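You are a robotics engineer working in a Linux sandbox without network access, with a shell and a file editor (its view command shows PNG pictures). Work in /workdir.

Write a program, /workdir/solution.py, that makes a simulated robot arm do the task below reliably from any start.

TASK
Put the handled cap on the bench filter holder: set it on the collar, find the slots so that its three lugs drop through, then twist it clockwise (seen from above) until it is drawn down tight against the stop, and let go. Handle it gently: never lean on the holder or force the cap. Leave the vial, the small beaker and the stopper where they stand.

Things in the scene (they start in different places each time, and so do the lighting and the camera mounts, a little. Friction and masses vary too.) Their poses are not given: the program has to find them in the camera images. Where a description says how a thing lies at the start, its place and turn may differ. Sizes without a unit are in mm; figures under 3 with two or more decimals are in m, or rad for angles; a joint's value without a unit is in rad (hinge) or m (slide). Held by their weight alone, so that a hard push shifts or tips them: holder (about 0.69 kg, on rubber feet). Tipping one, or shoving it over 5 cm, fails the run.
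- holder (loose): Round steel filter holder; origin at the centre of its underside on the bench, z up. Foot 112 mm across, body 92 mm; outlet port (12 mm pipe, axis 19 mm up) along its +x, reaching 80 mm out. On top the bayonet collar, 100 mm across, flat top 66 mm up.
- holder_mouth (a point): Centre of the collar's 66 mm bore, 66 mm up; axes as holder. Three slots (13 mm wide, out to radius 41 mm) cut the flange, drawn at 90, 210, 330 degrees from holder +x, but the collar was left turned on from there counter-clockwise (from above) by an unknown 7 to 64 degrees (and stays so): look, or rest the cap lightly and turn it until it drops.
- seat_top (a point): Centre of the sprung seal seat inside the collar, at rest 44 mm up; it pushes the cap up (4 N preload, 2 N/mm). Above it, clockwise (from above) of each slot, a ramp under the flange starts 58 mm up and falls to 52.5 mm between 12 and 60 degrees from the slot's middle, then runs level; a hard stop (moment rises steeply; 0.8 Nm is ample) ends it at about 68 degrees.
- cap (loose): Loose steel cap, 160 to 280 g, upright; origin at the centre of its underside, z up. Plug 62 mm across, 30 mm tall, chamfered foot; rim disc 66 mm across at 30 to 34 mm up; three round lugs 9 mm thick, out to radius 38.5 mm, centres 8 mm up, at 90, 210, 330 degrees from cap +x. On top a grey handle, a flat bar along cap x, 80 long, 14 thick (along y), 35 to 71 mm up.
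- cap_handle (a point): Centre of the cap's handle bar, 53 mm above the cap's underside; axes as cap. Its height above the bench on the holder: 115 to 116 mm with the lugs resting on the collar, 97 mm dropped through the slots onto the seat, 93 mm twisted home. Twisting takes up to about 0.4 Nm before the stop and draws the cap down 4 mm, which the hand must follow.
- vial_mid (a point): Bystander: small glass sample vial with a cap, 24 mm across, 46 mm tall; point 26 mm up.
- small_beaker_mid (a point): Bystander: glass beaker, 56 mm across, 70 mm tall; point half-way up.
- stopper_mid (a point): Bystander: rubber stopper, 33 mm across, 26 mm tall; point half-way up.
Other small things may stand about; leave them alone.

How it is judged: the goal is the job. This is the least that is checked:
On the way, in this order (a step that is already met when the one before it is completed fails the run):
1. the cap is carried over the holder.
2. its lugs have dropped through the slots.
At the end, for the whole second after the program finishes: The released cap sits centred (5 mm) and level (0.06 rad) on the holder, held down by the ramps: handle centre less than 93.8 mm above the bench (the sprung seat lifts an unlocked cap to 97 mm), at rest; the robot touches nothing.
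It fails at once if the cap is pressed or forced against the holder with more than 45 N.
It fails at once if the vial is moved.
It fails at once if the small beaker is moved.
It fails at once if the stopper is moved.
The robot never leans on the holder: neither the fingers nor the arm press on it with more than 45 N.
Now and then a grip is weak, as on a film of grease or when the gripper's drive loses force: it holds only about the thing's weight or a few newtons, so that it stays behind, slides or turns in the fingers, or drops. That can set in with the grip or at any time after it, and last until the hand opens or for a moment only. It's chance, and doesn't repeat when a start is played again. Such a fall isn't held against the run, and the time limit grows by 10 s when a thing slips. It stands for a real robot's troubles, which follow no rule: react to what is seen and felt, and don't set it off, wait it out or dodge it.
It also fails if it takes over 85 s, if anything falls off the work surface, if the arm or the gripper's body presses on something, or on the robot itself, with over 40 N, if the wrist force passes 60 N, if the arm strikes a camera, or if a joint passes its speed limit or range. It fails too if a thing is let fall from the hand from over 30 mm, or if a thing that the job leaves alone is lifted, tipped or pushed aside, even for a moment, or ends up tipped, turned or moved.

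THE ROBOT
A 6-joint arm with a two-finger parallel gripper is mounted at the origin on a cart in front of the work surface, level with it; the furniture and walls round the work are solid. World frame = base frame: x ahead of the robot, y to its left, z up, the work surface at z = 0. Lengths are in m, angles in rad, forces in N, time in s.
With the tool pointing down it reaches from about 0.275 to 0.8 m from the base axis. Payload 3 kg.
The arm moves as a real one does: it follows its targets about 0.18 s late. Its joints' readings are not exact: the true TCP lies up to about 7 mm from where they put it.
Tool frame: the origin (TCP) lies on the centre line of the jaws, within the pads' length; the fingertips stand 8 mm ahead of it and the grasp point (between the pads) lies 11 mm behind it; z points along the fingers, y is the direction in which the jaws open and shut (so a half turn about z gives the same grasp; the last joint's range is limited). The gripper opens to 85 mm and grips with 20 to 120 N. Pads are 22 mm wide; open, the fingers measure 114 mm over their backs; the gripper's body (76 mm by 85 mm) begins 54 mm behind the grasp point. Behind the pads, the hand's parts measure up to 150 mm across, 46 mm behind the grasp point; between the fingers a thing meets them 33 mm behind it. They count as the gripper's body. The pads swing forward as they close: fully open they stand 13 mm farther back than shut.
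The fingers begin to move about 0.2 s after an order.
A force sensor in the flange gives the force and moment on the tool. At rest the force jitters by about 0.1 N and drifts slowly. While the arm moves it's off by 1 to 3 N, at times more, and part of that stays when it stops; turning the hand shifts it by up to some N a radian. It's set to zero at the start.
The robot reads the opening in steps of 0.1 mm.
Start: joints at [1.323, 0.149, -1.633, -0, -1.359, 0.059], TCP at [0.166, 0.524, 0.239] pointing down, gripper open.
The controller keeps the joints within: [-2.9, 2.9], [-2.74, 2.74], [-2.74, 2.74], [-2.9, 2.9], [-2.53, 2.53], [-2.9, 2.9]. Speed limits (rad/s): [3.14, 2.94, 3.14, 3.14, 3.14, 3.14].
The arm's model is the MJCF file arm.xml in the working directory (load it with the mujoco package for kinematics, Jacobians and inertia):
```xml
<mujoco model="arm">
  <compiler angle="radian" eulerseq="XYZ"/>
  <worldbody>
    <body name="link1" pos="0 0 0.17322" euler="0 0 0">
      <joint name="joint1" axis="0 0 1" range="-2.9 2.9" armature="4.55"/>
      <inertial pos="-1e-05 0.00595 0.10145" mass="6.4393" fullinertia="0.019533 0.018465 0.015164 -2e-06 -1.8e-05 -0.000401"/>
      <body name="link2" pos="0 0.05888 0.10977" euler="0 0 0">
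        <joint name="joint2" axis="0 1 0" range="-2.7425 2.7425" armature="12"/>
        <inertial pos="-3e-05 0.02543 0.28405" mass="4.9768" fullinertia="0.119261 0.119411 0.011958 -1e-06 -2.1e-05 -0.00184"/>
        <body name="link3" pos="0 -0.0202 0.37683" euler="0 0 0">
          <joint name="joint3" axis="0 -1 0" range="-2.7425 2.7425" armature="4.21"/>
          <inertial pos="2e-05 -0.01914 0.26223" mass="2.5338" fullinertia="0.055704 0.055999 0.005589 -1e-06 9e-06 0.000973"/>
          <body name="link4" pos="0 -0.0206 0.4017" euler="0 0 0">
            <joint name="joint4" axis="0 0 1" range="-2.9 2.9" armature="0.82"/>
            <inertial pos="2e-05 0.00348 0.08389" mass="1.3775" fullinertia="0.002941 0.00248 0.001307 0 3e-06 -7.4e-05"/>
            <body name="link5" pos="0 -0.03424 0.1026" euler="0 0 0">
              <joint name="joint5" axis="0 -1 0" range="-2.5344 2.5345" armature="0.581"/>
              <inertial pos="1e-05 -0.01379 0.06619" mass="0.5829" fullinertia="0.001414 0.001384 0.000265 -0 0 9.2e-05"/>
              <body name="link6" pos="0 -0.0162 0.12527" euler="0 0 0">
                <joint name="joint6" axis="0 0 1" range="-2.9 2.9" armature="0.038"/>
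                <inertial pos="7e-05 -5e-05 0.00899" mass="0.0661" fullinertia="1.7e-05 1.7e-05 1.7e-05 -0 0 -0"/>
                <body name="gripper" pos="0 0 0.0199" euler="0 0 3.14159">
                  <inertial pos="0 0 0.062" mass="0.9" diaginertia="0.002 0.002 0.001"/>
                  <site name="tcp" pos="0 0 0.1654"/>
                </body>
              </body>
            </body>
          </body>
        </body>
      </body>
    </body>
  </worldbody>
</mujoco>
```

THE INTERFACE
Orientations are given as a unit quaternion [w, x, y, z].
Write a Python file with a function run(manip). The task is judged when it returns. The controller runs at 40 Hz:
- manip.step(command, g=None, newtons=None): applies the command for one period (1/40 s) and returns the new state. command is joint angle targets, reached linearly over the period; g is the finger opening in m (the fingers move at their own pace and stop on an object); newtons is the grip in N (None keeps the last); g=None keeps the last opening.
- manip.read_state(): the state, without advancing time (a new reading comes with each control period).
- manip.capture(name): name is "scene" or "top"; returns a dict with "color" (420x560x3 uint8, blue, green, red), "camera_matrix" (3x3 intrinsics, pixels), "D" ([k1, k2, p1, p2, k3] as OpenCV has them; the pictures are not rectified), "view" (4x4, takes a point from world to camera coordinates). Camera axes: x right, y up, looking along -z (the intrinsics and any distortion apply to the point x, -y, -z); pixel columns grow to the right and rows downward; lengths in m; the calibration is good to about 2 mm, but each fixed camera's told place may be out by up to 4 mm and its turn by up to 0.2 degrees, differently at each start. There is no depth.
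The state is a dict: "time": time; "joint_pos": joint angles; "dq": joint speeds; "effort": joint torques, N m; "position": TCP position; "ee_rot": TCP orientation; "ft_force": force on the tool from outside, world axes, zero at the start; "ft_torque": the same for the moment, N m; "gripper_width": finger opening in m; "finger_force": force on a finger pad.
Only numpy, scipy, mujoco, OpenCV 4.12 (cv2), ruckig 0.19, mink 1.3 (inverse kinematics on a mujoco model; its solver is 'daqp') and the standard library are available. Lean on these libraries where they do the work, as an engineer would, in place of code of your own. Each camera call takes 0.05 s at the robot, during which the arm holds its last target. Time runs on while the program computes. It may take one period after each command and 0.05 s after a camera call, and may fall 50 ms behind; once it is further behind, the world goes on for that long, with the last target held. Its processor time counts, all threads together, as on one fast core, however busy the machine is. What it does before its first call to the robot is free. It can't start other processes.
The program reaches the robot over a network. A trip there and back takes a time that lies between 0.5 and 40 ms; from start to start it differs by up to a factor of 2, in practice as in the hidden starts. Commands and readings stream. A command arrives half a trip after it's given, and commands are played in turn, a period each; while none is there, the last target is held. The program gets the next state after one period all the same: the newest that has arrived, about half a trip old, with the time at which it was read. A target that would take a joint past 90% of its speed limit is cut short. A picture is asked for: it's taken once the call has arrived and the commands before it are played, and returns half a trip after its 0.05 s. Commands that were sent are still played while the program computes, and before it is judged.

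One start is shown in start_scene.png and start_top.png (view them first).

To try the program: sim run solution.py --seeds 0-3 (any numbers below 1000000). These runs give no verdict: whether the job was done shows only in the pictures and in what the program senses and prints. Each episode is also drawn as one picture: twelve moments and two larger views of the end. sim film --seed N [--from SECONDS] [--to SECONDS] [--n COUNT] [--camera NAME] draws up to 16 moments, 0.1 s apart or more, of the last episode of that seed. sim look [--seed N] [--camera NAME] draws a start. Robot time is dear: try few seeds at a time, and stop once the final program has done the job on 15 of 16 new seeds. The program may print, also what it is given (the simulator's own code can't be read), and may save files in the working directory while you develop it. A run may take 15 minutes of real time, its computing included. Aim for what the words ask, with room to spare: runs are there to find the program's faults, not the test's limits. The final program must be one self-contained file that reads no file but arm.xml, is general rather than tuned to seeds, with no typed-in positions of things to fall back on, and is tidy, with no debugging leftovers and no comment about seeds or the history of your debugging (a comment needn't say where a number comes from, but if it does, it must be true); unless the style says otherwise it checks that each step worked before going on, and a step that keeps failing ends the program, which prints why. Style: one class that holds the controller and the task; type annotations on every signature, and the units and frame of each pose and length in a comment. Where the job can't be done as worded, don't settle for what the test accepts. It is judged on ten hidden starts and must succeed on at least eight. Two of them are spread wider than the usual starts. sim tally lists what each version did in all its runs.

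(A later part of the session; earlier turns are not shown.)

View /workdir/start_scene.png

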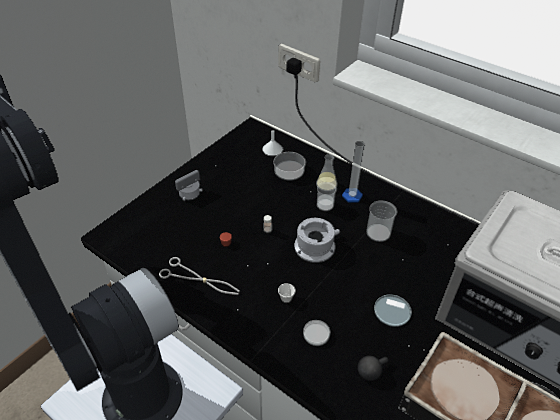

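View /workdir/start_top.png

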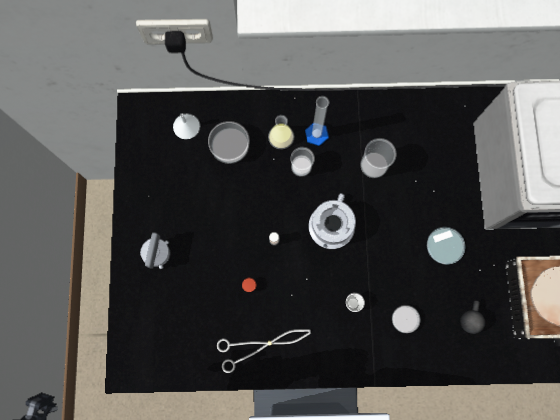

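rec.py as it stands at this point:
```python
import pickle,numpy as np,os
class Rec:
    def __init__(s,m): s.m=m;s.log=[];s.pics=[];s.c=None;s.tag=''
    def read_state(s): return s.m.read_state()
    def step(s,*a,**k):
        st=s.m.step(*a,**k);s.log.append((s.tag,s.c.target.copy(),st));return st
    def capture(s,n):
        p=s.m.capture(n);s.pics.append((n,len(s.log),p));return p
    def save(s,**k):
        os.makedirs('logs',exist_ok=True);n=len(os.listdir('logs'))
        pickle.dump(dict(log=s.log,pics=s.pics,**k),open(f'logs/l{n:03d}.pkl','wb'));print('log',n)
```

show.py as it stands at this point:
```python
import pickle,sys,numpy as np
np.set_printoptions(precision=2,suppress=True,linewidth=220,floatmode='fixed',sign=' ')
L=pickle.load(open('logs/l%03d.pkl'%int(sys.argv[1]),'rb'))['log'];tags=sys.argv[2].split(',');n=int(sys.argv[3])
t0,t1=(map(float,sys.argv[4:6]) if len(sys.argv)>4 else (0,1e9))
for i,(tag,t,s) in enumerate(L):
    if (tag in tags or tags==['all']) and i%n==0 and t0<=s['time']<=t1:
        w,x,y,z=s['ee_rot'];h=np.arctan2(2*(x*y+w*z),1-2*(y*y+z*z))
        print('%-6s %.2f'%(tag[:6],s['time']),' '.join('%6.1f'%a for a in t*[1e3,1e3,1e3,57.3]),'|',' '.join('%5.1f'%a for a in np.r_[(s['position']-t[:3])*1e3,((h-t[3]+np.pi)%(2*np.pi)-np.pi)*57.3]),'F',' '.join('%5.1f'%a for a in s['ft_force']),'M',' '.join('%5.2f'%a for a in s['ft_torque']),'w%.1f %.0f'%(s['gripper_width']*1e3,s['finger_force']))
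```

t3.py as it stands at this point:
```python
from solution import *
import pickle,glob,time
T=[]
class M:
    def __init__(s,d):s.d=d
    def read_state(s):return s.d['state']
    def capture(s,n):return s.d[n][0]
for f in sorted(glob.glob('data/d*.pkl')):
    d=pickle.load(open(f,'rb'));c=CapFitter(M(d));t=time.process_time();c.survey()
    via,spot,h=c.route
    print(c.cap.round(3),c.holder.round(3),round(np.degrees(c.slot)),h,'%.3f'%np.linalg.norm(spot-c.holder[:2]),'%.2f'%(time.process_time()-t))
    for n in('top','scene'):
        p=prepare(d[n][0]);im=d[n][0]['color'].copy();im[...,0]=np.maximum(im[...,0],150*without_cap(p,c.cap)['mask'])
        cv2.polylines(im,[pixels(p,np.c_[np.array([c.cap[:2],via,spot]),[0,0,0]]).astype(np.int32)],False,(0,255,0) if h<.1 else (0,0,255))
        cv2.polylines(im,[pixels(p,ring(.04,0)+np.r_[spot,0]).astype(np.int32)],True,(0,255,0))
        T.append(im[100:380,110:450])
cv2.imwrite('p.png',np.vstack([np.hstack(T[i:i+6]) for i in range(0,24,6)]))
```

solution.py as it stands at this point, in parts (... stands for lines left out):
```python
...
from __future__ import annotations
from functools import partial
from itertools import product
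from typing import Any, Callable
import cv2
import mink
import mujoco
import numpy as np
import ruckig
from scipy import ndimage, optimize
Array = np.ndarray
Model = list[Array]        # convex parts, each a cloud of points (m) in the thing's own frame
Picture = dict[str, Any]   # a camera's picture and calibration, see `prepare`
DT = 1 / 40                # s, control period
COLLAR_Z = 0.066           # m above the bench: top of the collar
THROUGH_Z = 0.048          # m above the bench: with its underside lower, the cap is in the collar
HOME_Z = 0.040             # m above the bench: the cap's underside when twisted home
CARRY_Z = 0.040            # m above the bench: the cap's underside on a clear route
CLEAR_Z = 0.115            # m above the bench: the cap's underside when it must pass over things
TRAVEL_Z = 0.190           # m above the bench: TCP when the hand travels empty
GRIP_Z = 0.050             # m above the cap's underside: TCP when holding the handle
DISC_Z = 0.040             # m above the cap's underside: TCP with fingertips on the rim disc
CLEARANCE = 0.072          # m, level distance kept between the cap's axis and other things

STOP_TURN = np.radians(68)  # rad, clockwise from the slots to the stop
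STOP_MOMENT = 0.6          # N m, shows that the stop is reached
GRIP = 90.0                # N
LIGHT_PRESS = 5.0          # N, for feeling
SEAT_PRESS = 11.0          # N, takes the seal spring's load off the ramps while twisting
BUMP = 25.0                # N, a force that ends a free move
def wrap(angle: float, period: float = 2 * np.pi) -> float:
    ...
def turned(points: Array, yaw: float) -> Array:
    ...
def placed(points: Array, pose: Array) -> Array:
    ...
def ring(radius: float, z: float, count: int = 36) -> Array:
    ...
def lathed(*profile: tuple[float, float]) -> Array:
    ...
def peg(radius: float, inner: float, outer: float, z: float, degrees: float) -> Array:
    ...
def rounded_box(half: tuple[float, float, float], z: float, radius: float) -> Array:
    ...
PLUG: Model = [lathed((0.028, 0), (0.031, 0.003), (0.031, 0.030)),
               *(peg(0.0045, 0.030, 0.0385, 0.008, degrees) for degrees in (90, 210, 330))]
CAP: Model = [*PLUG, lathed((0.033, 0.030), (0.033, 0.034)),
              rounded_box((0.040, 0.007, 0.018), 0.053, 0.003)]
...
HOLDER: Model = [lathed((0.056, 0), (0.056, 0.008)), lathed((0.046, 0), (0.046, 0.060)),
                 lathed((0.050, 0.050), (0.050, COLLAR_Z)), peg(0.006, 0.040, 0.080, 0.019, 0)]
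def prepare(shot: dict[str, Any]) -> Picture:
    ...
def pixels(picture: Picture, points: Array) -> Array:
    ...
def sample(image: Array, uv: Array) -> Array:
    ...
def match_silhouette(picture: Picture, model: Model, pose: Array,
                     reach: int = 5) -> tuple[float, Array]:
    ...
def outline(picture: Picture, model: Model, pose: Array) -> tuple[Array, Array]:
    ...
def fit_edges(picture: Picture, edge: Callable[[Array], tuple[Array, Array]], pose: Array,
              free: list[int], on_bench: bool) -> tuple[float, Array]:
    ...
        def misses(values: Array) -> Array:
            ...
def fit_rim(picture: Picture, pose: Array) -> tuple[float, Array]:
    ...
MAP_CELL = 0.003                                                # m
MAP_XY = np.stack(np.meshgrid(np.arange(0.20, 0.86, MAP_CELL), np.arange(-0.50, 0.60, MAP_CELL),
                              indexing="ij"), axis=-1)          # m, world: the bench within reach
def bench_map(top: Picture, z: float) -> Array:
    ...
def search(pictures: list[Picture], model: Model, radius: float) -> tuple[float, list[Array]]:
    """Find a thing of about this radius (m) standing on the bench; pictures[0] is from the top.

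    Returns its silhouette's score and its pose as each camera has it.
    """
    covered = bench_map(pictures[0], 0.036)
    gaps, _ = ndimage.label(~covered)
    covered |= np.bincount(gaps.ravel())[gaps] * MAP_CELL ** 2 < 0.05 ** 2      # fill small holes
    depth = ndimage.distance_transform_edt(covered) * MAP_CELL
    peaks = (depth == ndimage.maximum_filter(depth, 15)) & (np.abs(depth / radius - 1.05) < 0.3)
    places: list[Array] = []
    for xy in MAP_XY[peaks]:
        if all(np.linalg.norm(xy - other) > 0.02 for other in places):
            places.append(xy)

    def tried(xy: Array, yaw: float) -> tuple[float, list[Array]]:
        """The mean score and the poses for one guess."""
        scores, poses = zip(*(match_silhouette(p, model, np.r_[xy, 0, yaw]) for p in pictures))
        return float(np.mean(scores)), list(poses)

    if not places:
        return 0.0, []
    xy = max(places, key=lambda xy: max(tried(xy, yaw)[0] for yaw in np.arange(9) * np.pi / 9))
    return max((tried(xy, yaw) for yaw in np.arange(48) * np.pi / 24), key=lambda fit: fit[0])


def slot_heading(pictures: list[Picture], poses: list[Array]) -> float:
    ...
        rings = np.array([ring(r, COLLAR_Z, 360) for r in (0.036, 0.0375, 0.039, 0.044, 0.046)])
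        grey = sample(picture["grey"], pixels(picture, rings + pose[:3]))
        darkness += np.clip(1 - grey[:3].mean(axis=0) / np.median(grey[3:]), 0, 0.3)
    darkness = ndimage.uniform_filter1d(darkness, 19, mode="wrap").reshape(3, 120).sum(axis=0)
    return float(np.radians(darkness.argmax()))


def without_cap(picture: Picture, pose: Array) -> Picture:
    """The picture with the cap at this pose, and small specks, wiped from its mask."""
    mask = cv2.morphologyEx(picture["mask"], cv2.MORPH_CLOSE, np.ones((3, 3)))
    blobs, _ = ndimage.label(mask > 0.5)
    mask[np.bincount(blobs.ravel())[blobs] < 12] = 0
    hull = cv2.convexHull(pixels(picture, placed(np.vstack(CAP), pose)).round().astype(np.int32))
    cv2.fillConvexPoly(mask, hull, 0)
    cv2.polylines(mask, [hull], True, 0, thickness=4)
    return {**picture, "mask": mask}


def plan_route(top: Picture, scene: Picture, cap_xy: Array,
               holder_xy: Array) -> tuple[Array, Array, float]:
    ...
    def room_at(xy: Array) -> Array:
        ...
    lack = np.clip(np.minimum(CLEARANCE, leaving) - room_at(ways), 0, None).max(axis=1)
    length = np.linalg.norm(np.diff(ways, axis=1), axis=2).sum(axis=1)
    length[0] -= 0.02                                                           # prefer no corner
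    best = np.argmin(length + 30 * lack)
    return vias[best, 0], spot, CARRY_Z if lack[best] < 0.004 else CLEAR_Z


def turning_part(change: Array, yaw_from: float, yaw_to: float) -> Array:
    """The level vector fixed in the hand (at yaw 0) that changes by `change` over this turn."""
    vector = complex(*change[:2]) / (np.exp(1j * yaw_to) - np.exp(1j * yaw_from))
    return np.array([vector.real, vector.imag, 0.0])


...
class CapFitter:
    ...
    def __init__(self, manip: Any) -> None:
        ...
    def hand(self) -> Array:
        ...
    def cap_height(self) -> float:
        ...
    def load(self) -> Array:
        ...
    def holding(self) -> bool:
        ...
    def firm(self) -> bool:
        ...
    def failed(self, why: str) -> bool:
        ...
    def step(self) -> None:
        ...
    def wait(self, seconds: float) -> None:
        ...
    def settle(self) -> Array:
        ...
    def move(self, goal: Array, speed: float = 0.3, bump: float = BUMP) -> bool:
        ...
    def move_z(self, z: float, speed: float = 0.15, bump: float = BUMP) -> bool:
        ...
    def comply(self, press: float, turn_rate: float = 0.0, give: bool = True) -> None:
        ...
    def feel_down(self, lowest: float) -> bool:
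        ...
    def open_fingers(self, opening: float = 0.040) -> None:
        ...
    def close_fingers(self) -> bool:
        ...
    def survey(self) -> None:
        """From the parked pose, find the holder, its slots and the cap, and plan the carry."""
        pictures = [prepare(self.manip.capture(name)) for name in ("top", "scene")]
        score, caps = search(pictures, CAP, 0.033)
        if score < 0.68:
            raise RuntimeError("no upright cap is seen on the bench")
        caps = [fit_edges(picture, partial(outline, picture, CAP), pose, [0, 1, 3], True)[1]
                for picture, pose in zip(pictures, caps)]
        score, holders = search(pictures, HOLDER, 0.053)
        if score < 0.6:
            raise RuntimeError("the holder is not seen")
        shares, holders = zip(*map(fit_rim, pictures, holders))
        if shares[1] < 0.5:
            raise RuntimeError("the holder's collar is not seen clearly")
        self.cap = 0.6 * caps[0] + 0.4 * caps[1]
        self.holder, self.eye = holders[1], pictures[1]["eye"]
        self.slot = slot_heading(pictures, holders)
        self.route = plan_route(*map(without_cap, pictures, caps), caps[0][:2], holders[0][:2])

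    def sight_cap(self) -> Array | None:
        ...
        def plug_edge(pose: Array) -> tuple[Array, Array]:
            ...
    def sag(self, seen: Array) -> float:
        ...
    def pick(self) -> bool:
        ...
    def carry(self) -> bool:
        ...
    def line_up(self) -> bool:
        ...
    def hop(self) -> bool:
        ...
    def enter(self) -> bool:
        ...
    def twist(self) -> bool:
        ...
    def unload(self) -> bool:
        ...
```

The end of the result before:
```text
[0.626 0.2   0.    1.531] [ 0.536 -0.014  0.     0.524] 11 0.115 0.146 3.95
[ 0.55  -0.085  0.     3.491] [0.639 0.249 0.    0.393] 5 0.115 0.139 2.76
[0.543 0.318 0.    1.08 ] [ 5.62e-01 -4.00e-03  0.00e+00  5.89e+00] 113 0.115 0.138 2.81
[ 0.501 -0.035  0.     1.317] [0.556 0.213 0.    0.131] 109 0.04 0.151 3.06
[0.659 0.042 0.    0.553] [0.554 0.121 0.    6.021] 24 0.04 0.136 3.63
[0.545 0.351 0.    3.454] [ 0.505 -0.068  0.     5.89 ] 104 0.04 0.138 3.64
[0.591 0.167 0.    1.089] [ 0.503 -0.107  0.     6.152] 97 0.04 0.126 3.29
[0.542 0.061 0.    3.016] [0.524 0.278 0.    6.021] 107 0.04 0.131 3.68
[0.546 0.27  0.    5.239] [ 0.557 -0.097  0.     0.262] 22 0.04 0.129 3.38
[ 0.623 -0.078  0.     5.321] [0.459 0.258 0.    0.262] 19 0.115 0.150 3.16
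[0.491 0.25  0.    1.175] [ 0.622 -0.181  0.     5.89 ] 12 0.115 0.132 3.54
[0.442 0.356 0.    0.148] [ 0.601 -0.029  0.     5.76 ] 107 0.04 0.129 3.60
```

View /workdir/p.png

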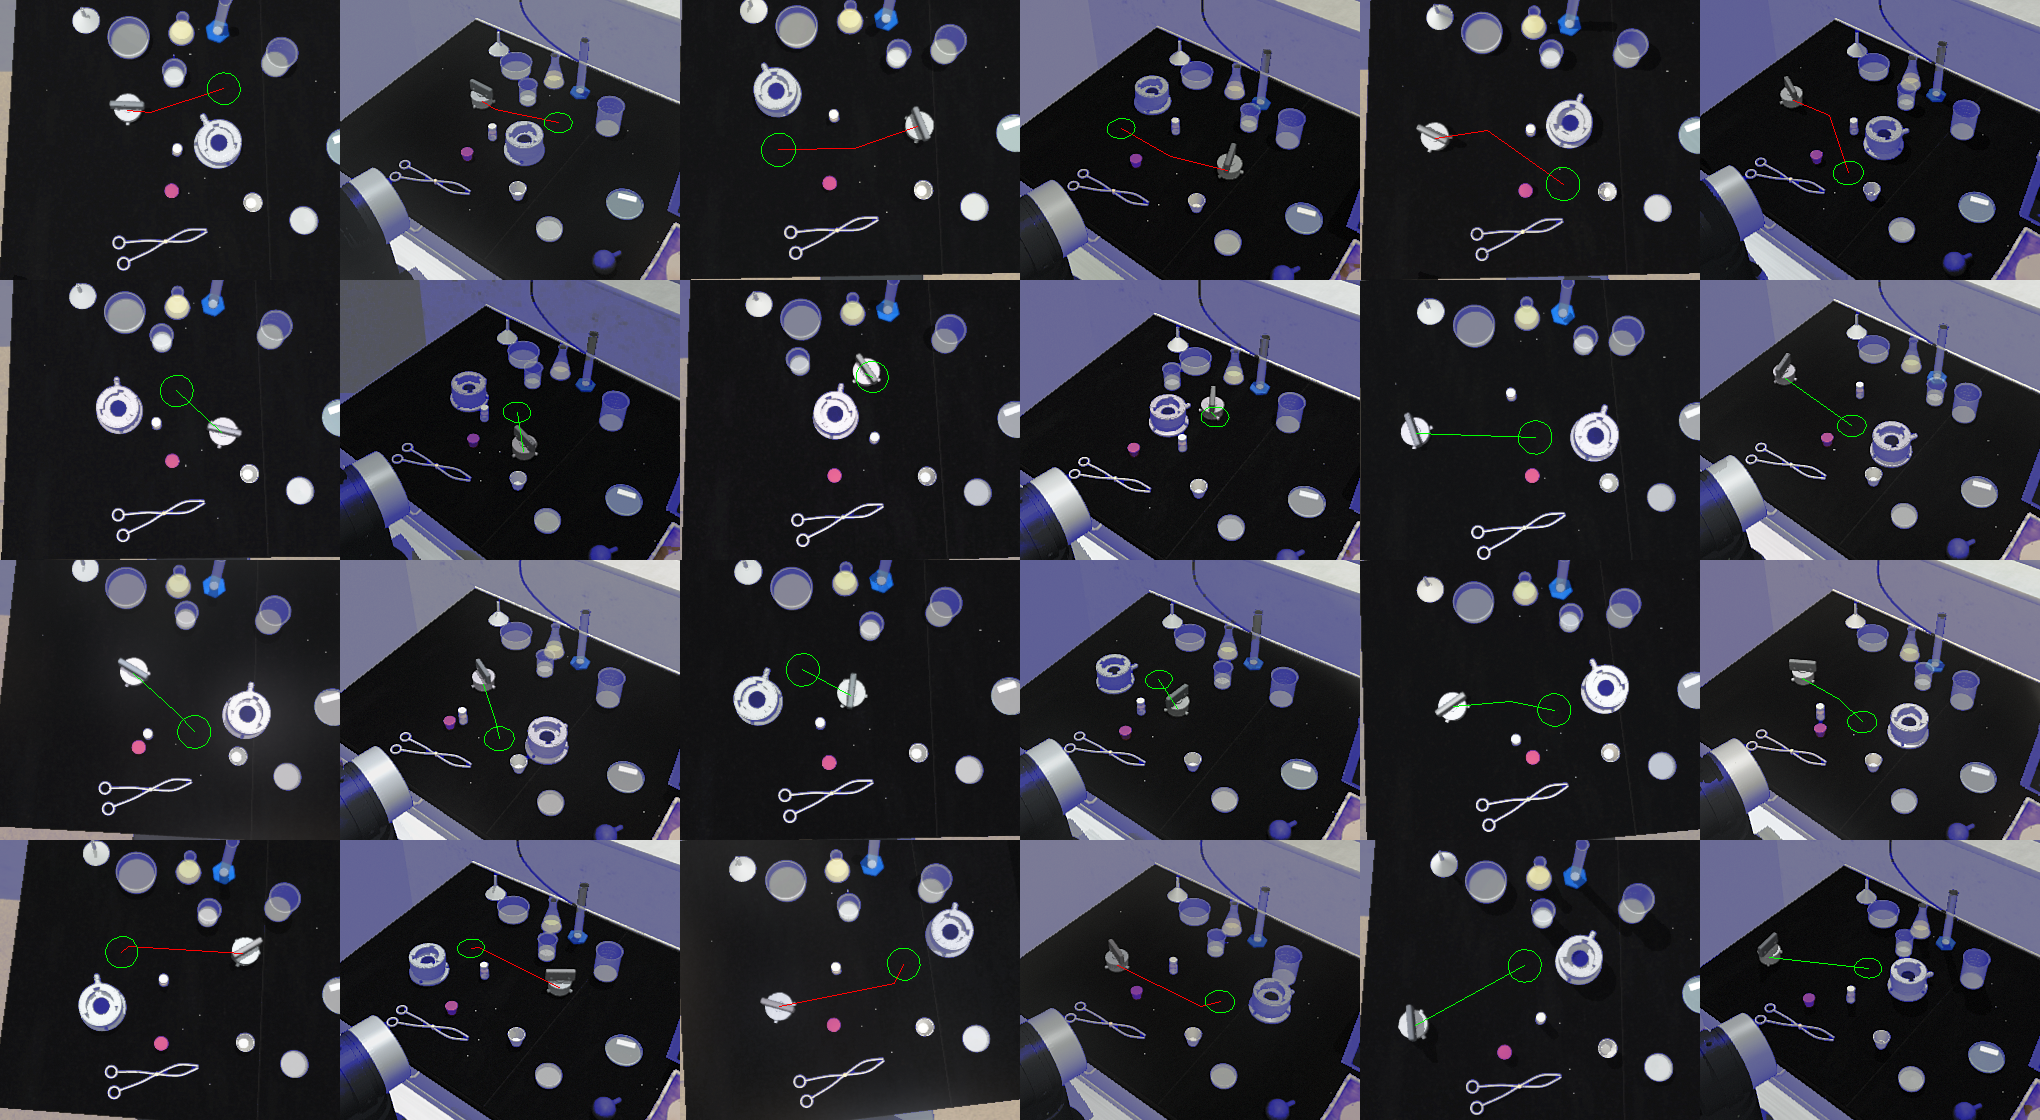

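```bash
cd /workdir; python - <<'E'
s=open('solution.py').read()
a=s.index('def without_cap');b=s.index('def turning_part')
s=s[:a]+'''def without(picture: Picture, model: Model, pose: Array) -> Picture:
    """The picture with the thing at this pose, and small specks, wiped from its mask."""
    mask = picture["mask"].copy()
    for part in model:
        hull = cv2.convexHull(pixels(picture, placed(part, pose)).round().astype(np.int32))
        cv2.fillConvexPoly(mask, hull, 0)
        cv2.polylines(mask, [hull], True, 0, thickness=4)
    blobs, _ = ndimage.label(mask > 0.5, np.ones((3, 3)))
    mask[np.bincount(blobs.ravel())[blobs] < 12] = 0
    return {**picture, "mask": mask}


def room_finder(top: Picture) -> Callable[[Array], Array]:
    """A function that gives the distance from places (..., 2) to the nearest thing (all m)."""
    room = ndimage.distance_transform_edt(~bench_map(top, 0.0)) * MAP_CELL
    return lambda xy: sample(room, ((xy - MAP_XY[0, 0]) / MAP_CELL)[..., ::-1])


def plan_route(top: Picture, scene: Picture, cap_xy: Array,
               holder: Array) -> tuple[Array, Array, float]:
    """Choose a free spot beside the holder, in plain view of the scene camera, and a way there.

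    The way keeps off other things, so that the cap can be carried low and hits nothing if it
    drops. The pictures must be `without` the cap. Returns a via point and the spot (xy), and the
    height for the cap's underside on the way (all m).
    """
    room, room_by_holder = room_finder(top), room_finder(without(top, HOLDER, holder))
    places = MAP_XY[::4, ::4].reshape(-1, 2)
    reach = np.linalg.norm(places, axis=1)
    places = places[(reach > 0.35) & (reach < 0.73) & (room(places) > CLEARANCE + 0.005)]
    if not len(places):
        raise RuntimeError("there is no free place on the bench")
    share = np.linspace(0, 1, 24)[:, None]
    backdrop = ndimage.distance_transform_edt(scene["mask"] < 0.5)              # px
    margin = np.min([sample(backdrop, pixels(scene, np.c_[places, np.full(len(places), z)]))
                     for z in (0.0, CARRY_Z / 2, CARRY_Z)], axis=0)
    hop_room = room_by_holder(holder[:2] + share * (places[:, None] - holder[:2])).min(axis=1)
    cost = (np.linalg.norm(places - holder[:2], axis=1) + 0.02 * np.clip(17 - margin, 0, None)
            + 30 * np.clip(0.055 - hop_room, 0, None))

    def best_way(spot: Array) -> tuple[float, Array, float]:
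        """The cost, via point and carrying height of the best way to a spot."""
        vias = np.vstack([spot, places[::3]])[:, None]
        ways = np.hstack([cap_xy + share * (vias - cap_xy), vias + share * (spot - vias)])
        leaving = room(cap_xy[None]) - 0.003 + 0.2 * np.linalg.norm(ways - cap_xy, axis=2)
        lack = np.clip(np.minimum(CLEARANCE, leaving) - room(ways), 0, None).max(axis=1)
        length = np.linalg.norm(np.diff(ways, axis=1), axis=2).sum(axis=1)
        length[1:] += 0.05                                                      # for the corner
        costs = 0.15 * length + 2 * lack + 0.05 * (lack > 0.002)
        best = costs.argmin()
        return costs[best], vias[best, 0], CLEAR_Z if lack[best] > 0.002 else CARRY_Z

    options = {index: best_way(places[index]) for index in np.argsort(cost)[:50]}
    index = min(options, key=lambda index: cost[index] + options[index][0])
    return options[index][1], places[index], options[index][2]


'''+s[b:]
s=s.replace("CLEARANCE = 0.072 ","CLEARANCE = 0.065 ")
s=s.replace("""        self.route = plan_route(*map(without_cap, pictures, caps), caps[0][:2], holders[0][:2])""","""        top, scene = (without(picture, CAP, pose) for picture, pose in zip(pictures, caps))
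        self.route = plan_route(top, scene, caps[0][:2], holders[0])""")
s=s.replace("np.arange(48) * np.pi / 24","np.arange(72) * np.pi / 36")
open('solution.py','w').write(s)
E
sed -i 's/without_cap(p,c.cap)/without(p,CAP,c.cap)/' t3.py; python t3.py
cat > exp2.py <<'E'
import sys;sys.path.insert(0,'/workdir')
from solution import *
from rec import Rec
np.set_printoptions(precision=2,suppress=True,linewidth=200)
def run(m):
    r=Rec(m);c=CapFitter(r);r.c=c
    try:
        c.survey()
        for n in 'pick carry line_up hop settle enter twist unload'.split():
            r.tag=n;ok=getattr(c,n)();print(n,'%.1f'%c.state['time'],'h %.1f'%(c.cap_height()*1e3),c.load(),(c.hand()-c.entry)*[1e3,1e3,1e3,57.3])
            if ok is False:break
        c.open_fingers();c.move_z(.2);c.move(c.park,.5);c.wait(.3)
        for n in('top','scene'):r.capture(n)
    finally: r.save()
E
sim run exp2.py --seeds 1; python show.py 1 enter,twist,unload 6
```

```text
[0.626 0.2   0.    1.531] [ 0.536 -0.014  0.     0.436] 11 0.115 0.145 4.37
[ 0.55  -0.085  0.     3.491] [0.639 0.249 0.    0.436] 5 0.04 0.151 3.09
[0.543 0.318 0.    1.08 ] [ 5.620e-01 -4.000e-03  0.000e+00  5.847e+00] 113 0.115 0.124 3.25
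[ 0.501 -0.035  0.     1.317] [0.556 0.213 0.    0.087] 109 0.115 0.128 3.41
[0.659 0.042 0.    0.553] [0.554 0.121 0.    6.021] 24 0.04 0.131 4.13
[0.545 0.351 0.    3.453] [ 0.505 -0.068  0.     5.847] 104 0.04 0.132 4.05
[0.591 0.167 0.    1.089] [ 0.503 -0.107  0.     6.196] 97 0.04 0.123 3.67
[0.542 0.061 0.    3.016] [0.524 0.278 0.    6.021] 107 0.04 0.132 3.97
[0.546 0.27  0.    5.239] [ 0.557 -0.097  0.     0.349] 22 0.04 0.125 3.80
[ 0.623 -0.079  0.     5.321] [0.459 0.258 0.    0.262] 19 0.04 0.173 3.38
[0.491 0.25  0.    1.175] [ 0.622 -0.181  0.     5.934] 12 0.115 0.133 3.67
[0.442 0.356 0.    0.149] [ 0.601 -0.029  0.     5.76 ] 107 0.04 0.129 4.02
seed 1: ran (39.57 s, 1.23 s of it while the program computed)
  peaks (forces smoothed over 0.04 s; joint_speed as a share of its limit): {'wrist_N': 15.91, 'joint_speed': 0.47}
  printed:
    pick 7.2 h 0.2 [-1.63  3.65 15.39 -0.  ] [550.35 -84.49  50.18  19.99]
    carry 9.7 h 40.3 [ 0.99 -0.16 -2.34  0.  ] [667.72  99.44  90.34 -68.03]
    DBG sag -0.1 slid -0.3 axis [-3.8  -0.24  0.  ] pick [0.43 4.03 0.  ] air [3.26 3.31 0.  ] seen [3.25 3.17 0.  ] bias [-2.91 -3.61  0.  ]
    line_up 15.1 h 0.0 [-1.41 -1.53  8.2   0.04] [  31.84 -145.55  -82.     -0.  ]
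    hop 17.5 h 83.1 [ 0.22  0.26 -0.05 -0.01] [ 1.04 -5.44  1.05  0.14]
    settle 18.0 h 82.0 [-0.01 -0.    0.03  0.01] [ 0.07 -0.27  0.01 -0.03]
    enter 25.8 h 47.9 [ 0.11  0.18  0.38 -0.01] [  2.51   0.64 -34.09  -0.59]
    twist 31.8 h 39.8 [-0.41 -3.21 12.39  0.64] [  4.48   0.04 -42.2  -68.45]
    unload 34.3 h 43.7 [-0.41 -0.45 -7.31  0.01] [  9.26  -4.39 -38.34 -67.9 ]
    log 1
seed 1 drawn, picture: /workdir/pics/film_14_1.png
1 run
enter  18.06  636.2  245.5  131.4   95.0 |   0.1  -0.3   0.3  -0.0 F   1.5   1.5  -2.0 M  0.00 -0.01 -0.01 w12.3 88
enter  18.21  636.2  245.5  130.4   95.0 |   0.1  -0.3   1.1  -0.0 F   1.2   1.4  -2.2 M  0.02 -0.01 -0.03 w12.3 88
enter  18.36  636.2  245.5  129.5   95.0 |  -0.0  -0.3   1.5  -0.0 F   1.3   1.4  -1.9 M  0.02 -0.00 -0.02 w12.3 88
enter  18.51  636.2  245.5  128.7   95.0 |  -0.2  -0.4   1.8  -0.0 F   1.1   1.2  -1.9 M  0.02 -0.01 -0.02 w12.3 88
enter  18.66  636.2  245.5  127.8   95.0 |  -0.2  -0.4   2.2  -0.0 F   1.2   1.2  -1.9 M  0.01  0.01 -0.03 w12.3 88
enter  18.81  636.2  245.5  126.9   95.0 |   0.9   0.1   2.6  -0.0 F   1.4   1.2  -2.1 M  0.01  0.00 -0.02 w12.3 88
enter  18.96  636.2  245.5  126.0   95.0 |   1.2   1.0   2.9   0.0 F   1.5   1.0  -2.0 M  0.02 -0.01 -0.02 w12.3 88
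enter  19.11  636.2  245.5  125.1   95.0 |   0.8   1.0   2.4   0.0 F   1.1   1.0  -2.2 M  0.02 -0.00 -0.02 w12.3 88
enter  19.26  636.2  245.5  124.2   95.0 |   0.1   0.7   1.5   0.0 F   1.5   1.0  -1.9 M  0.01 -0.00 -0.02 w12.3 88
enter  19.41  636.2  245.5  123.4   95.0 |  -0.1   0.6   1.3   0.0 F   1.7   1.3  -1.9 M  0.01  0.00 -0.03 w12.3 88
enter  19.56  636.2  245.5  122.5   95.0 |  -0.1   0.6   1.2   0.0 F   1.5   1.2  -1.9 M  0.01 -0.01 -0.02 w12.3 88
enter  19.71  636.2  245.5  121.6   95.0 |  -0.2   0.6   1.1   0.0 F   1.1   1.2  -1.7 M  0.02 -0.01 -0.01 w12.3 88
enter  19.86  636.2  245.5  120.8   95.0 |  -0.2   0.5   1.1   0.0 F   1.3   1.2  -1.9 M  0.02 -0.00 -0.03 w12.3 88
enter  20.01  636.2  245.5  119.9   95.0 |  -0.2   0.5   1.1   0.0 F   1.3   1.4  -1.9 M  0.02 -0.01 -0.02 w12.3 88
enter  20.16  636.2  245.5  119.1   95.0 |  -0.2   0.5   1.1   0.0 F   1.2   1.7  -1.8 M  0.03 -0.01 -0.02 w12.3 88
enter  20.31  636.2  245.5  118.2   95.0 |  -0.2   0.5   1.1   0.0 F   1.2   1.4  -2.1 M  0.00  0.00 -0.01 w12.3 88
enter  20.46  636.2  245.5  117.3   95.0 |  -0.2   0.6   1.2   0.0 F   1.5   1.5  -2.1 M  0.02 -0.00 -0.01 w12.3 88
enter  20.61  636.2  245.5  116.4   95.0 |  -0.2   0.5   1.2   0.0 F   1.2   1.1  -1.9 M  0.03 -0.01 -0.02 w12.3 88
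enter  20.76  636.2  245.5  115.6   95.0 |  -0.2   0.5   1.0   0.0 F   1.2   1.2  -1.5 M  0.01 -0.01 -0.03 w12.3 88
enter  20.91  636.2  245.5  114.8   95.0 |  -0.2   0.5   1.0   0.0 F   1.0   1.0  -1.9 M  0.02 -0.01 -0.02 w12.3 88
enter  21.06  636.2  245.5  114.0   95.0 |  -0.2   0.6   1.1   0.0 F   1.2   1.3  -1.5 M  0.02 -0.02 -0.02 w12.3 88
enter  21.21  636.2  245.5  113.2   95.0 |  -0.2   0.5   1.1   0.0 F   1.4   1.2  -1.8 M  0.03 -0.01 -0.02 w12.3 88
enter  21.36  636.2  245.5  112.3   95.0 |  -0.2   0.5   1.1   0.0 F   1.4   1.5  -2.0 M  0.02  0.00 -0.02 w12.3 88
enter  21.51  636.2  245.5  111.5   95.0 |  -0.2   0.6   1.0   0.0 F   1.4   1.5  -1.1 M  0.04 -0.06 -0.03 w12.3 88
enter  21.66  636.2  245.5  111.1   95.0 |   0.0   0.7   0.9   0.0 F   2.2   1.8  -1.1 M  0.07 -0.19 -0.01 w12.3 88
enter  21.81  636.2  245.5  110.6   95.0 |   0.0   0.6   0.8   0.0 F   2.7   1.6  -0.5 M  0.08 -0.29 -0.01 w12.3 88
enter  21.96  636.2  245.6  110.2   95.0 |  -0.1   0.6   0.7   0.0 F   2.8   1.9  -0.6 M  0.11 -0.35 -0.02 w12.3 88
enter  22.11  636.3  245.6  109.8   95.0 |  -0.1   0.6   0.7   0.0 F   3.2   2.1  -0.5 M  0.11 -0.40 -0.02 w12.3 88
enter  22.26  636.4  245.6  109.4   95.0 |  -0.2   0.6   0.6   0.0 F   3.5   2.2  -0.3 M  0.12 -0.42 -0.00 w12.3 88
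enter  22.41  636.5  245.6  109.1   95.0 |  -0.3   0.5   0.5   0.0 F   3.2   2.1  -0.2 M  0.12 -0.42 -0.00 w12.3 88
enter  22.56  636.6  245.7  108.7   95.0 |  -0.1  -0.1   0.4  -0.0 F   2.9   3.3  -0.2 M  0.49 -0.28 -0.05 w12.3 88
enter  22.71  636.7  245.8  108.4   95.0 |  -0.1  -0.3   0.3  -0.0 F   2.8   3.1  -0.0 M  0.36 -0.34 -0.03 w12.3 88
enter  22.86  636.8  245.9  108.2   95.0 |  -0.2  -0.4   0.2  -0.0 F   3.2   3.0   0.6 M  0.31 -0.37 -0.04 w12.3 88
enter  23.01  636.9  246.0  108.0   95.0 |  -0.3  -0.5   0.0  -0.0 F   3.4   2.9   0.5 M  0.32 -0.41 -0.06 w12.3 88
enter  23.16  637.0  246.1  107.8   94.9 |  -0.4  -0.6  -0.2   0.0 F   3.6   2.9   0.7 M  0.35 -0.47 -0.07 w12.3 88
enter  23.31  637.2  246.2  107.6   94.8 |  -0.6  -0.7  -0.4   0.2 F   3.9   2.9   0.8 M  0.39 -0.55 -0.07 w12.3 88
enter  23.46  637.4  246.3  107.5   94.7 |  -0.8  -0.9  -0.6   0.2 F   3.8   4.5   0.9 M  0.68 -0.55 -0.09 w12.3 88
enter  23.61  637.6  246.6  107.4   94.5 |  -1.0  -1.3  -0.9   0.2 F   5.1   4.4   1.6 M  0.63 -0.79 -0.06 w12.3 88
enter  23.76  638.0  246.8  107.3   94.5 |  -1.4  -1.6  -1.4   0.1 F   6.0   4.5   2.2 M  0.65 -1.01 -0.04 w12.3 88
enter  23.91  638.2  247.0  107.1   94.5 |  -1.3  -1.6  -1.5  -0.0 F   1.9   2.2  -1.2 M  0.18 -0.13 -0.03 w12.3 88
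enter  24.06  638.2  247.0  106.3   94.5 |  -0.6  -1.3  -0.6  -0.0 F   1.2   1.6  -2.2 M  0.01 -0.00 -0.01 w12.3 88
enter  24.21  638.2  247.0  105.4   94.5 |  -0.1  -1.1   0.5  -0.0 F   1.0   1.4  -1.8 M  0.01 -0.00 -0.01 w12.3 88
enter  24.36  638.2  247.0  104.5   94.5 |  -0.2  -1.1   0.9  -0.0 F   1.1   1.3  -2.0 M  0.01 -0.01 -0.01 w12.3 88
enter  24.51  638.2  247.0  103.6   94.5 |  -0.4  -1.2   1.3  -0.0 F   1.1   1.5  -2.0 M  0.01  0.03 -0.01 w12.3 88
enter  24.66  638.2  247.0  102.6   94.5 |   0.5  -0.8   1.6  -0.0 F   1.3   1.5  -2.2 M  0.02 -0.00 -0.02 w12.3 88
enter  24.81  638.2  247.0  101.7   94.5 |   0.9  -0.6   2.0  -0.0 F   1.5   1.6  -1.8 M  0.02 -0.00 -0.01 w12.3 88
enter  24.96  638.2  247.0  100.9   94.5 |   1.3  -0.4   2.2  -0.0 F   1.5   1.6  -1.8 M  0.02  0.00 -0.01 w12.3 88
enter  25.11  638.2  247.0  100.0   94.5 |   1.6  -0.3   2.5  -0.0 F   1.5   1.4  -1.7 M  0.02  0.00 -0.01 w12.3 88
enter  25.26  638.2  247.0   99.2   94.5 |   1.9  -0.2   2.7  -0.0 F   1.1   1.3  -1.4 M  0.01  0.05 -0.01 w12.3 88
enter  25.41  638.2  247.0   98.5   94.5 |   1.5  -0.3   2.2  -0.0 F   1.3   1.4  -1.9 M  0.03 -0.00 -0.03 w12.3 88
enter  25.56  638.2  247.0   97.6   94.5 |   0.7  -0.7   1.5  -0.0 F   1.5   1.4  -2.1 M  0.01 -0.00 -0.01 w12.3 88
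enter  25.71  638.2  247.0   96.7   94.5 |   0.6  -0.8   1.3  -0.0 F   1.9   1.6  -1.9 M  0.02 -0.02 -0.03 w12.3 88
twist  25.86  638.2  247.0   95.7   94.5 |   0.4  -0.8   1.4  -0.0 F   1.4   1.7  -1.8 M  0.03 -0.02 -0.02 w12.3 88
twist  26.01  638.2  247.0   94.5   94.5 |   0.1   0.0   1.6   0.0 F   1.5   1.6  -1.8 M  0.02  0.01 -0.02 w12.3 88
twist  26.16  638.2  247.0   93.2   94.5 |  -0.0   0.1   1.6   0.0 F   1.3   1.1  -2.0 M  0.02  0.01 -0.01 w12.3 88
twist  26.31  638.2  247.0   92.1   94.5 |   0.0   0.2   1.7   0.0 F   0.9   1.0   1.8 M -0.00  0.17 -0.02 w12.3 88
twist  26.46  638.2  247.0   91.6   94.5 |   0.2   0.2   1.7   0.0 F  -0.8   0.4   3.3 M -0.16  0.54 -0.05 w12.3 89
twist  26.61  638.1  246.9   91.2   94.5 |   0.2   0.2   1.0   0.0 F  -0.1   0.8   5.0 M -0.08  0.33 -0.01 w12.3 89
twist  26.76  638.0  246.9   91.0   94.5 |   0.2   0.3   0.8   0.0 F  -0.1   0.8   6.1 M -0.07  0.34 -0.02 w12.3 89
twist  26.91  638.0  246.9   90.8   94.5 |   0.3   0.3   0.9   0.0 F  -0.0   0.7   6.6 M -0.07  0.35 -0.02 w12.3 89
twist  27.06  637.9  246.8   90.7   94.5 |   0.3   0.3   0.9   0.0 F  -0.0   1.1   6.8 M -0.06  0.35 -0.02 w12.3 89
twist  27.21  637.9  246.8   90.5   94.5 |   0.4   0.3   0.9   0.0 F  -0.0   0.6   6.7 M -0.07  0.35 -0.02 w12.3 89
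twist  27.36  638.0  246.8   90.4   91.7 |   0.2   0.3   0.9   2.7 F  -0.0   0.7   7.1 M -0.07  0.33  0.07 w12.3 89
twist  27.51  638.2  246.8   90.3   88.4 |   0.2   0.4   1.0   4.0 F   0.8   0.4   7.5 M -0.08  0.16  0.06 w12.3 89
twist  27.66  638.4  246.8   90.2   85.1 |   0.1   0.5   1.1   4.3 F   1.2   0.1   6.9 M -0.11 -0.01  0.07 w12.3 89
twist  27.81  638.6  246.8   90.2   81.8 |  -0.1   0.5   0.7   4.4 F   1.4   0.5   8.4 M -0.04 -0.23  0.07 w12.3 89
twist  27.96  638.9  246.7   90.2   78.5 |  -0.4   0.5   0.1   4.4 F   2.4   0.9   9.7 M  0.02 -0.37  0.09 w12.3 89
twist  28.11  639.2  246.7   90.2   75.2 |  -0.7   0.5  -0.2   4.4 F   3.0   0.9  10.0 M  0.05 -0.47  0.09 w12.3 90
twist  28.26  639.6  246.6   90.2   71.9 |  -1.2   0.6  -0.6   4.4 F   2.4   0.2  10.6 M  0.06 -0.56  0.11 w12.3 90
twist  28.41  639.9  246.5   90.3   68.6 |  -1.7   0.6  -1.1   4.4 F   2.8   0.1  11.0 M  0.07 -0.63  0.11 w12.3 90
twist  28.56  640.3  246.5   90.5   65.3 |  -2.1   0.6  -1.6   4.5 F   2.8  -0.1  12.1 M  0.09 -0.70  0.12 w12.3 90
twist  28.71  640.7  246.4   90.6   62.0 |  -2.6   0.7  -2.2   4.5 F   2.5  -0.1  12.7 M  0.05 -0.78  0.14 w12.3 90
twist  28.86  641.0  246.2   90.8   58.7 |  -2.6   1.0  -2.3   4.5 F  -0.4  -1.3  13.2 M -0.23 -0.07  0.15 w12.3 90
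twist  29.01  641.2  246.1   91.0   55.4 |  -2.5   1.2  -2.5   4.5 F  -0.2  -1.8  13.0 M -0.40 -0.07  0.15 w12.3 90
twist  29.16  641.4  245.8   91.1   52.1 |  -2.4   1.6  -2.5   4.5 F  -0.4  -2.8  12.0 M -0.57 -0.19  0.17 w12.3 90
twist  29.31  641.6  245.4   91.3   48.8 |  -2.4   2.0  -2.5   4.6 F  -0.6  -4.8  12.2 M -0.86 -0.34  0.20 w12.3 90
twist  29.46  641.9  244.9   91.4   45.5 |  -2.6   2.6  -2.6   4.6 F   0.7  -6.6  11.9 M -1.26 -0.50  0.23 w12.3 90
twist  29.61  642.3  244.1   91.5   42.2 |  -2.8   3.4  -2.6   4.7 F   1.5  -8.6  11.6 M -1.65 -0.64  0.26 w12.3 90
twist  29.76  642.8  243.1   91.6   38.9 |  -3.1   4.3  -2.6   4.7 F   0.8  -9.1  11.1 M -1.78 -0.73  0.26 w12.3 90
twist  29.91  643.2  242.2   91.7   36.0 |  -3.3   5.1  -2.7   4.4 F  -0.2  -7.3  11.1 M -1.35 -0.43  0.26 w12.3 90
twist  30.06  643.4  241.7   91.8   35.1 |  -3.2   5.2  -2.7   2.4 F  -1.6  -3.7  11.4 M -0.65 -0.22  0.19 w12.3 90
twist  30.21  643.4  241.5   91.9   34.2 |  -3.1   5.3  -2.7   1.9 F  -2.3  -1.9  10.6 M -0.36 -0.09  0.17 w12.3 90
twist  30.36  643.5  241.5   92.0   33.3 |  -3.1   5.3  -2.7   1.8 F  -2.3  -1.4  10.8 M -0.26 -0.09  0.16 w12.3 90
twist  30.51  643.5  241.4   92.1   32.4 |  -3.1   5.3  -2.8   1.7 F  -2.2  -1.5  10.6 M -0.26 -0.08  0.16 w12.3 90
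twist  30.66  643.5  241.3   92.2   31.5 |  -3.0   5.3  -2.8   1.7 F  -2.6  -1.5  10.7 M -0.26 -0.07  0.14 w12.3 90
twist  30.81  643.6  241.3   92.3   30.6 |  -3.0   5.3  -2.9   1.7 F  -2.9  -1.9  11.0 M -0.26 -0.07  0.14 w12.3 90
twist  30.96  643.6  241.2   92.3   29.7 |  -3.0   5.3  -2.9   1.7 F  -2.5  -1.7  10.4 M -0.27 -0.07  0.14 w12.3 90
twist  31.11  643.6  241.1   92.4   28.8 |  -3.0   5.3  -2.9   1.7 F  -2.9  -1.5  10.1 M -0.26 -0.05  0.14 w12.3 90
twist  31.26  643.7  241.1   92.5   27.9 |  -3.0   5.4  -3.0   1.7 F  -3.2  -1.7  10.6 M -0.26 -0.05  0.17 w12.3 90
twist  31.41  643.7  241.0   92.5   27.0 |  -3.0   5.3  -3.1   1.8 F  -3.6  -2.8  10.7 M -0.40  0.04  0.26 w12.3 90
twist  31.56  643.7  240.8   92.6   26.1 |  -3.0   5.3  -3.1   1.8 F  -3.0  -3.1  10.9 M -0.46 -0.12  0.36 w12.3 90
twist  31.71  643.7  240.5   92.7   25.2 |  -2.9   5.3  -3.2   1.8 F  -5.1  -4.2  10.1 M -0.72  0.23  0.48 w12.3 90
unload 31.86  643.6  240.2   93.0   25.0 |  -2.9   5.3  -3.5   1.1 F  -4.5  -3.1  10.4 M -0.42  0.03  0.66 w12.3 90
unload 32.01  643.5  240.1   93.6   25.6 |  -2.8   5.4  -4.1   0.1 F  -4.2  -2.2  10.4 M -0.30  0.05  0.67 w12.3 90
unload 32.16  643.5  240.1   94.1   26.2 |  -2.8   5.4  -4.7  -0.3 F  -4.4  -2.0  10.2 M -0.25  0.05  0.54 w12.3 90
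unload 32.31  643.5  240.1   94.7   26.6 |  -2.9   5.4  -5.2  -0.2 F  -2.5  -0.7  10.2 M -0.03 -0.31  0.26 w12.3 90
unload 32.46  643.5  240.1   95.2   26.8 |  -2.8   5.4  -5.7   0.0 F  -2.8  -0.3  10.3 M -0.02 -0.29  0.13 w12.3 90
unload 32.61  643.5  240.1   95.8   26.9 |  -3.0   5.3  -6.3   0.2 F  -1.2   0.2  10.3 M  0.15 -0.62  0.05 w12.3 90
unload 32.76  643.6  240.1   96.3   26.9 |  -3.1   5.3  -6.8   0.2 F  -1.4   0.3  10.4 M  0.14 -0.60  0.02 w12.3 90
unload 32.91  643.8  240.2   96.8   27.0 |  -3.3   5.2  -6.8   0.3 F  -0.8   0.4   6.4 M  0.16 -0.68  0.02 w12.3 89
unload 33.06  644.0  240.3   97.1   27.0 |  -3.6   5.1  -7.0   0.3 F   0.6   1.2  -0.1 M  0.34 -1.06 -0.03 w12.3 88
unload 33.21  644.1  240.4   96.5   27.0 |  -4.6   2.1  -5.6   0.2 F  -3.9  -0.9  -9.3 M -0.03  0.08 -0.00 w12.3 88
unload 33.36  644.1  240.4   95.4   27.0 |  -2.4   0.1  -2.8   0.0 F  -3.6  -0.6  -9.3 M -0.01 -0.04  0.01 w12.3 88
unload 33.51  644.1  240.4   94.3   27.1 |  -1.3  -0.5  -1.0  -0.0 F  -3.7  -0.6  -9.5 M -0.00 -0.02  0.01 w12.3 88
unload 33.66  644.1  240.4   93.2   27.1 |  -1.2  -0.7   0.1  -0.0 F  -3.7  -0.5  -9.6 M  0.02 -0.01 -0.00 w12.3 88
unload 33.81  644.1  240.4   92.2   27.1 |  -1.2  -0.7   1.2  -0.0 F  -3.7  -0.7  -9.7 M  0.01  0.01  0.01 w12.3 88
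unload 33.96  644.1  240.4   91.1   27.1 |  -0.1   0.2   2.3  -0.1 F  -3.5  -0.9  -9.6 M  0.03 -0.03 -0.00 w12.3 88
unload 34.11  644.1  240.4   90.0   27.1 |   0.6   0.5   3.3  -0.0 F  -3.8  -0.8  -9.8 M -0.01  0.01  0.01 w12.3 88
unload 34.26  644.1  240.4   88.9   27.1 |   1.3   0.8   4.4  -0.0 F  -3.7  -1.0  -9.3 M  0.01  0.02 -0.00 w12.3 88
unload 34.41  644.1  240.4   88.7   27.1 |   1.8   1.0   4.6  -0.0 F  -4.1  -0.8  -8.8 M  0.01  0.02 -0.01 w12.3 88
unload 34.56  644.1  240.4   88.7   27.1 |   1.8   0.9   3.1  -0.0 F  -3.2  -0.9   1.3 M  0.00 -0.01 -0.00 w18.2 0
unload 34.71  644.1  240.4   88.7   27.1 |   1.6   0.9   2.7  -0.0 F  -3.8  -1.2   0.6 M -0.01  0.02 -0.00 w39.4 0
unload 34.86  644.1  240.4   88.7   27.1 |   1.5   0.8   2.0  -0.0 F  -3.3  -1.0   0.2 M  0.00  0.01  0.00 w40.0 0
unload 35.01  644.1  240.4   90.3   27.1 |   0.4   0.4  -0.9  -0.0 F  -3.6  -1.3   0.5 M -0.01  0.02 -0.01 w40.0 0
unload 35.16  644.1  240.4  103.8   27.1 |   0.2   0.3 -14.7  -0.0 F  -3.4  -0.8   0.5 M  0.00  0.02  0.01 w40.0 0
unload 35.31  644.1  240.4  125.9   27.1 |  -3.1  -1.1 -34.9  -0.0 F  -2.9  -1.0  -1.7 M -0.00  0.03 -0.01 w40.0 0
unload 35.46  644.1  240.4  148.4   27.1 |  -2.6  -0.9 -35.0  -0.0 F  -2.8   0.1   0.5 M -0.00  0.02 -0.01 w40.0 0
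unload 35.61  644.1  240.4  170.9   27.1 |  -0.2   0.1 -30.1  -0.0 F  -3.3  -1.5   0.5 M -0.01  0.04 -0.00 w40.0 0
unload 35.76  644.1  240.4  191.4   27.1 |  -0.0   0.2 -27.4  -0.0 F  -3.1  -0.9  -0.3 M -0.02  0.02 -0.00 w40.0 0
unload 35.91  644.1  240.4  199.7   27.1 |   0.1   0.3 -14.3  -0.0 F  -3.8  -0.6   0.9 M -0.01  0.01 -0.02 w40.0 0
unload 36.06  643.7  240.6  200.0   27.2 |   0.7   0.1  -2.5  -0.1 F  -3.3  -0.9  -0.0 M -0.01  0.02 -0.01 w40.0 0
unload 36.21  635.1  245.7  200.7   28.0 |   8.8  -5.2  -1.3  -0.9 F  -3.3  -0.9  -1.0 M  0.00  0.03 -0.01 w40.0 0
unload 36.36  610.9  260.0  202.7   30.3 |  30.0 -19.0   0.6  -2.9 F  -1.9  -2.0   0.5 M -0.04 -0.06 -0.01 w40.0 0
unload 36.51  571.0  283.7  205.9   34.1 |  48.0 -31.8  -2.7  -4.8 F  -2.6  -1.7   0.2 M -0.03 -0.04 -0.00 w40.0 0
unload 36.66  515.4  316.7  210.4   39.3 |  69.0 -43.6  -4.4  -6.8 F  -2.5  -1.5   0.7 M -0.03 -0.04  0.01 w40.0 0
unload 36.81  445.1  358.4  216.1   46.0 |  89.1 -54.7  -5.8  -8.7 F  -3.4  -2.0  -2.1 M -0.03 -0.04 -0.01 w40.0 0
unload 36.96  370.1  402.9  222.2   53.1 |  99.2 -59.6  -6.1  -9.5 F  -2.6  -0.6   1.7 M -0.02 -0.01  0.00 w40.0 0
unload 37.11  299.1  445.1  228.0   59.8 |  97.9 -57.3  -5.3  -9.3 F  -0.9  -0.1  -1.1 M  0.00 -0.01 -0.00 w40.0 0
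unload 37.26  242.4  478.8  232.6   65.2 |  84.3 -46.3  -3.5  -7.8 F  -2.6   0.9   1.0 M  0.02  0.03 -0.00 w40.0 0
unload 37.41  201.4  503.1  235.9   69.1 |  63.7 -34.9  -2.6  -5.8 F  -0.7   2.4   2.8 M  0.03  0.05 -0.03 w40.0 0
unload 37.56  176.2  518.1  237.9   71.5 |  41.4 -25.6  -1.5  -3.8 F  -0.6   1.8   0.1 M  0.01  0.05 -0.00 w40.0 0
unload 37.71  166.5  523.8  238.7   72.4 |  20.6 -12.9   2.2  -1.8 F  -0.7   0.9   0.0 M  0.04  0.06  0.00 w40.0 0
unload 37.86  166.0  524.1  238.7   72.4 |   5.6  -4.0   2.2  -0.5 F   0.1  -0.1   0.2 M  0.02  0.03 -0.01 w40.0 0
unload 38.01  166.0  524.1  238.7   72.4 |   1.3  -1.2   0.7  -0.1 F   0.3  -0.1  -0.2 M -0.00  0.00 -0.00 w40.0 0
```

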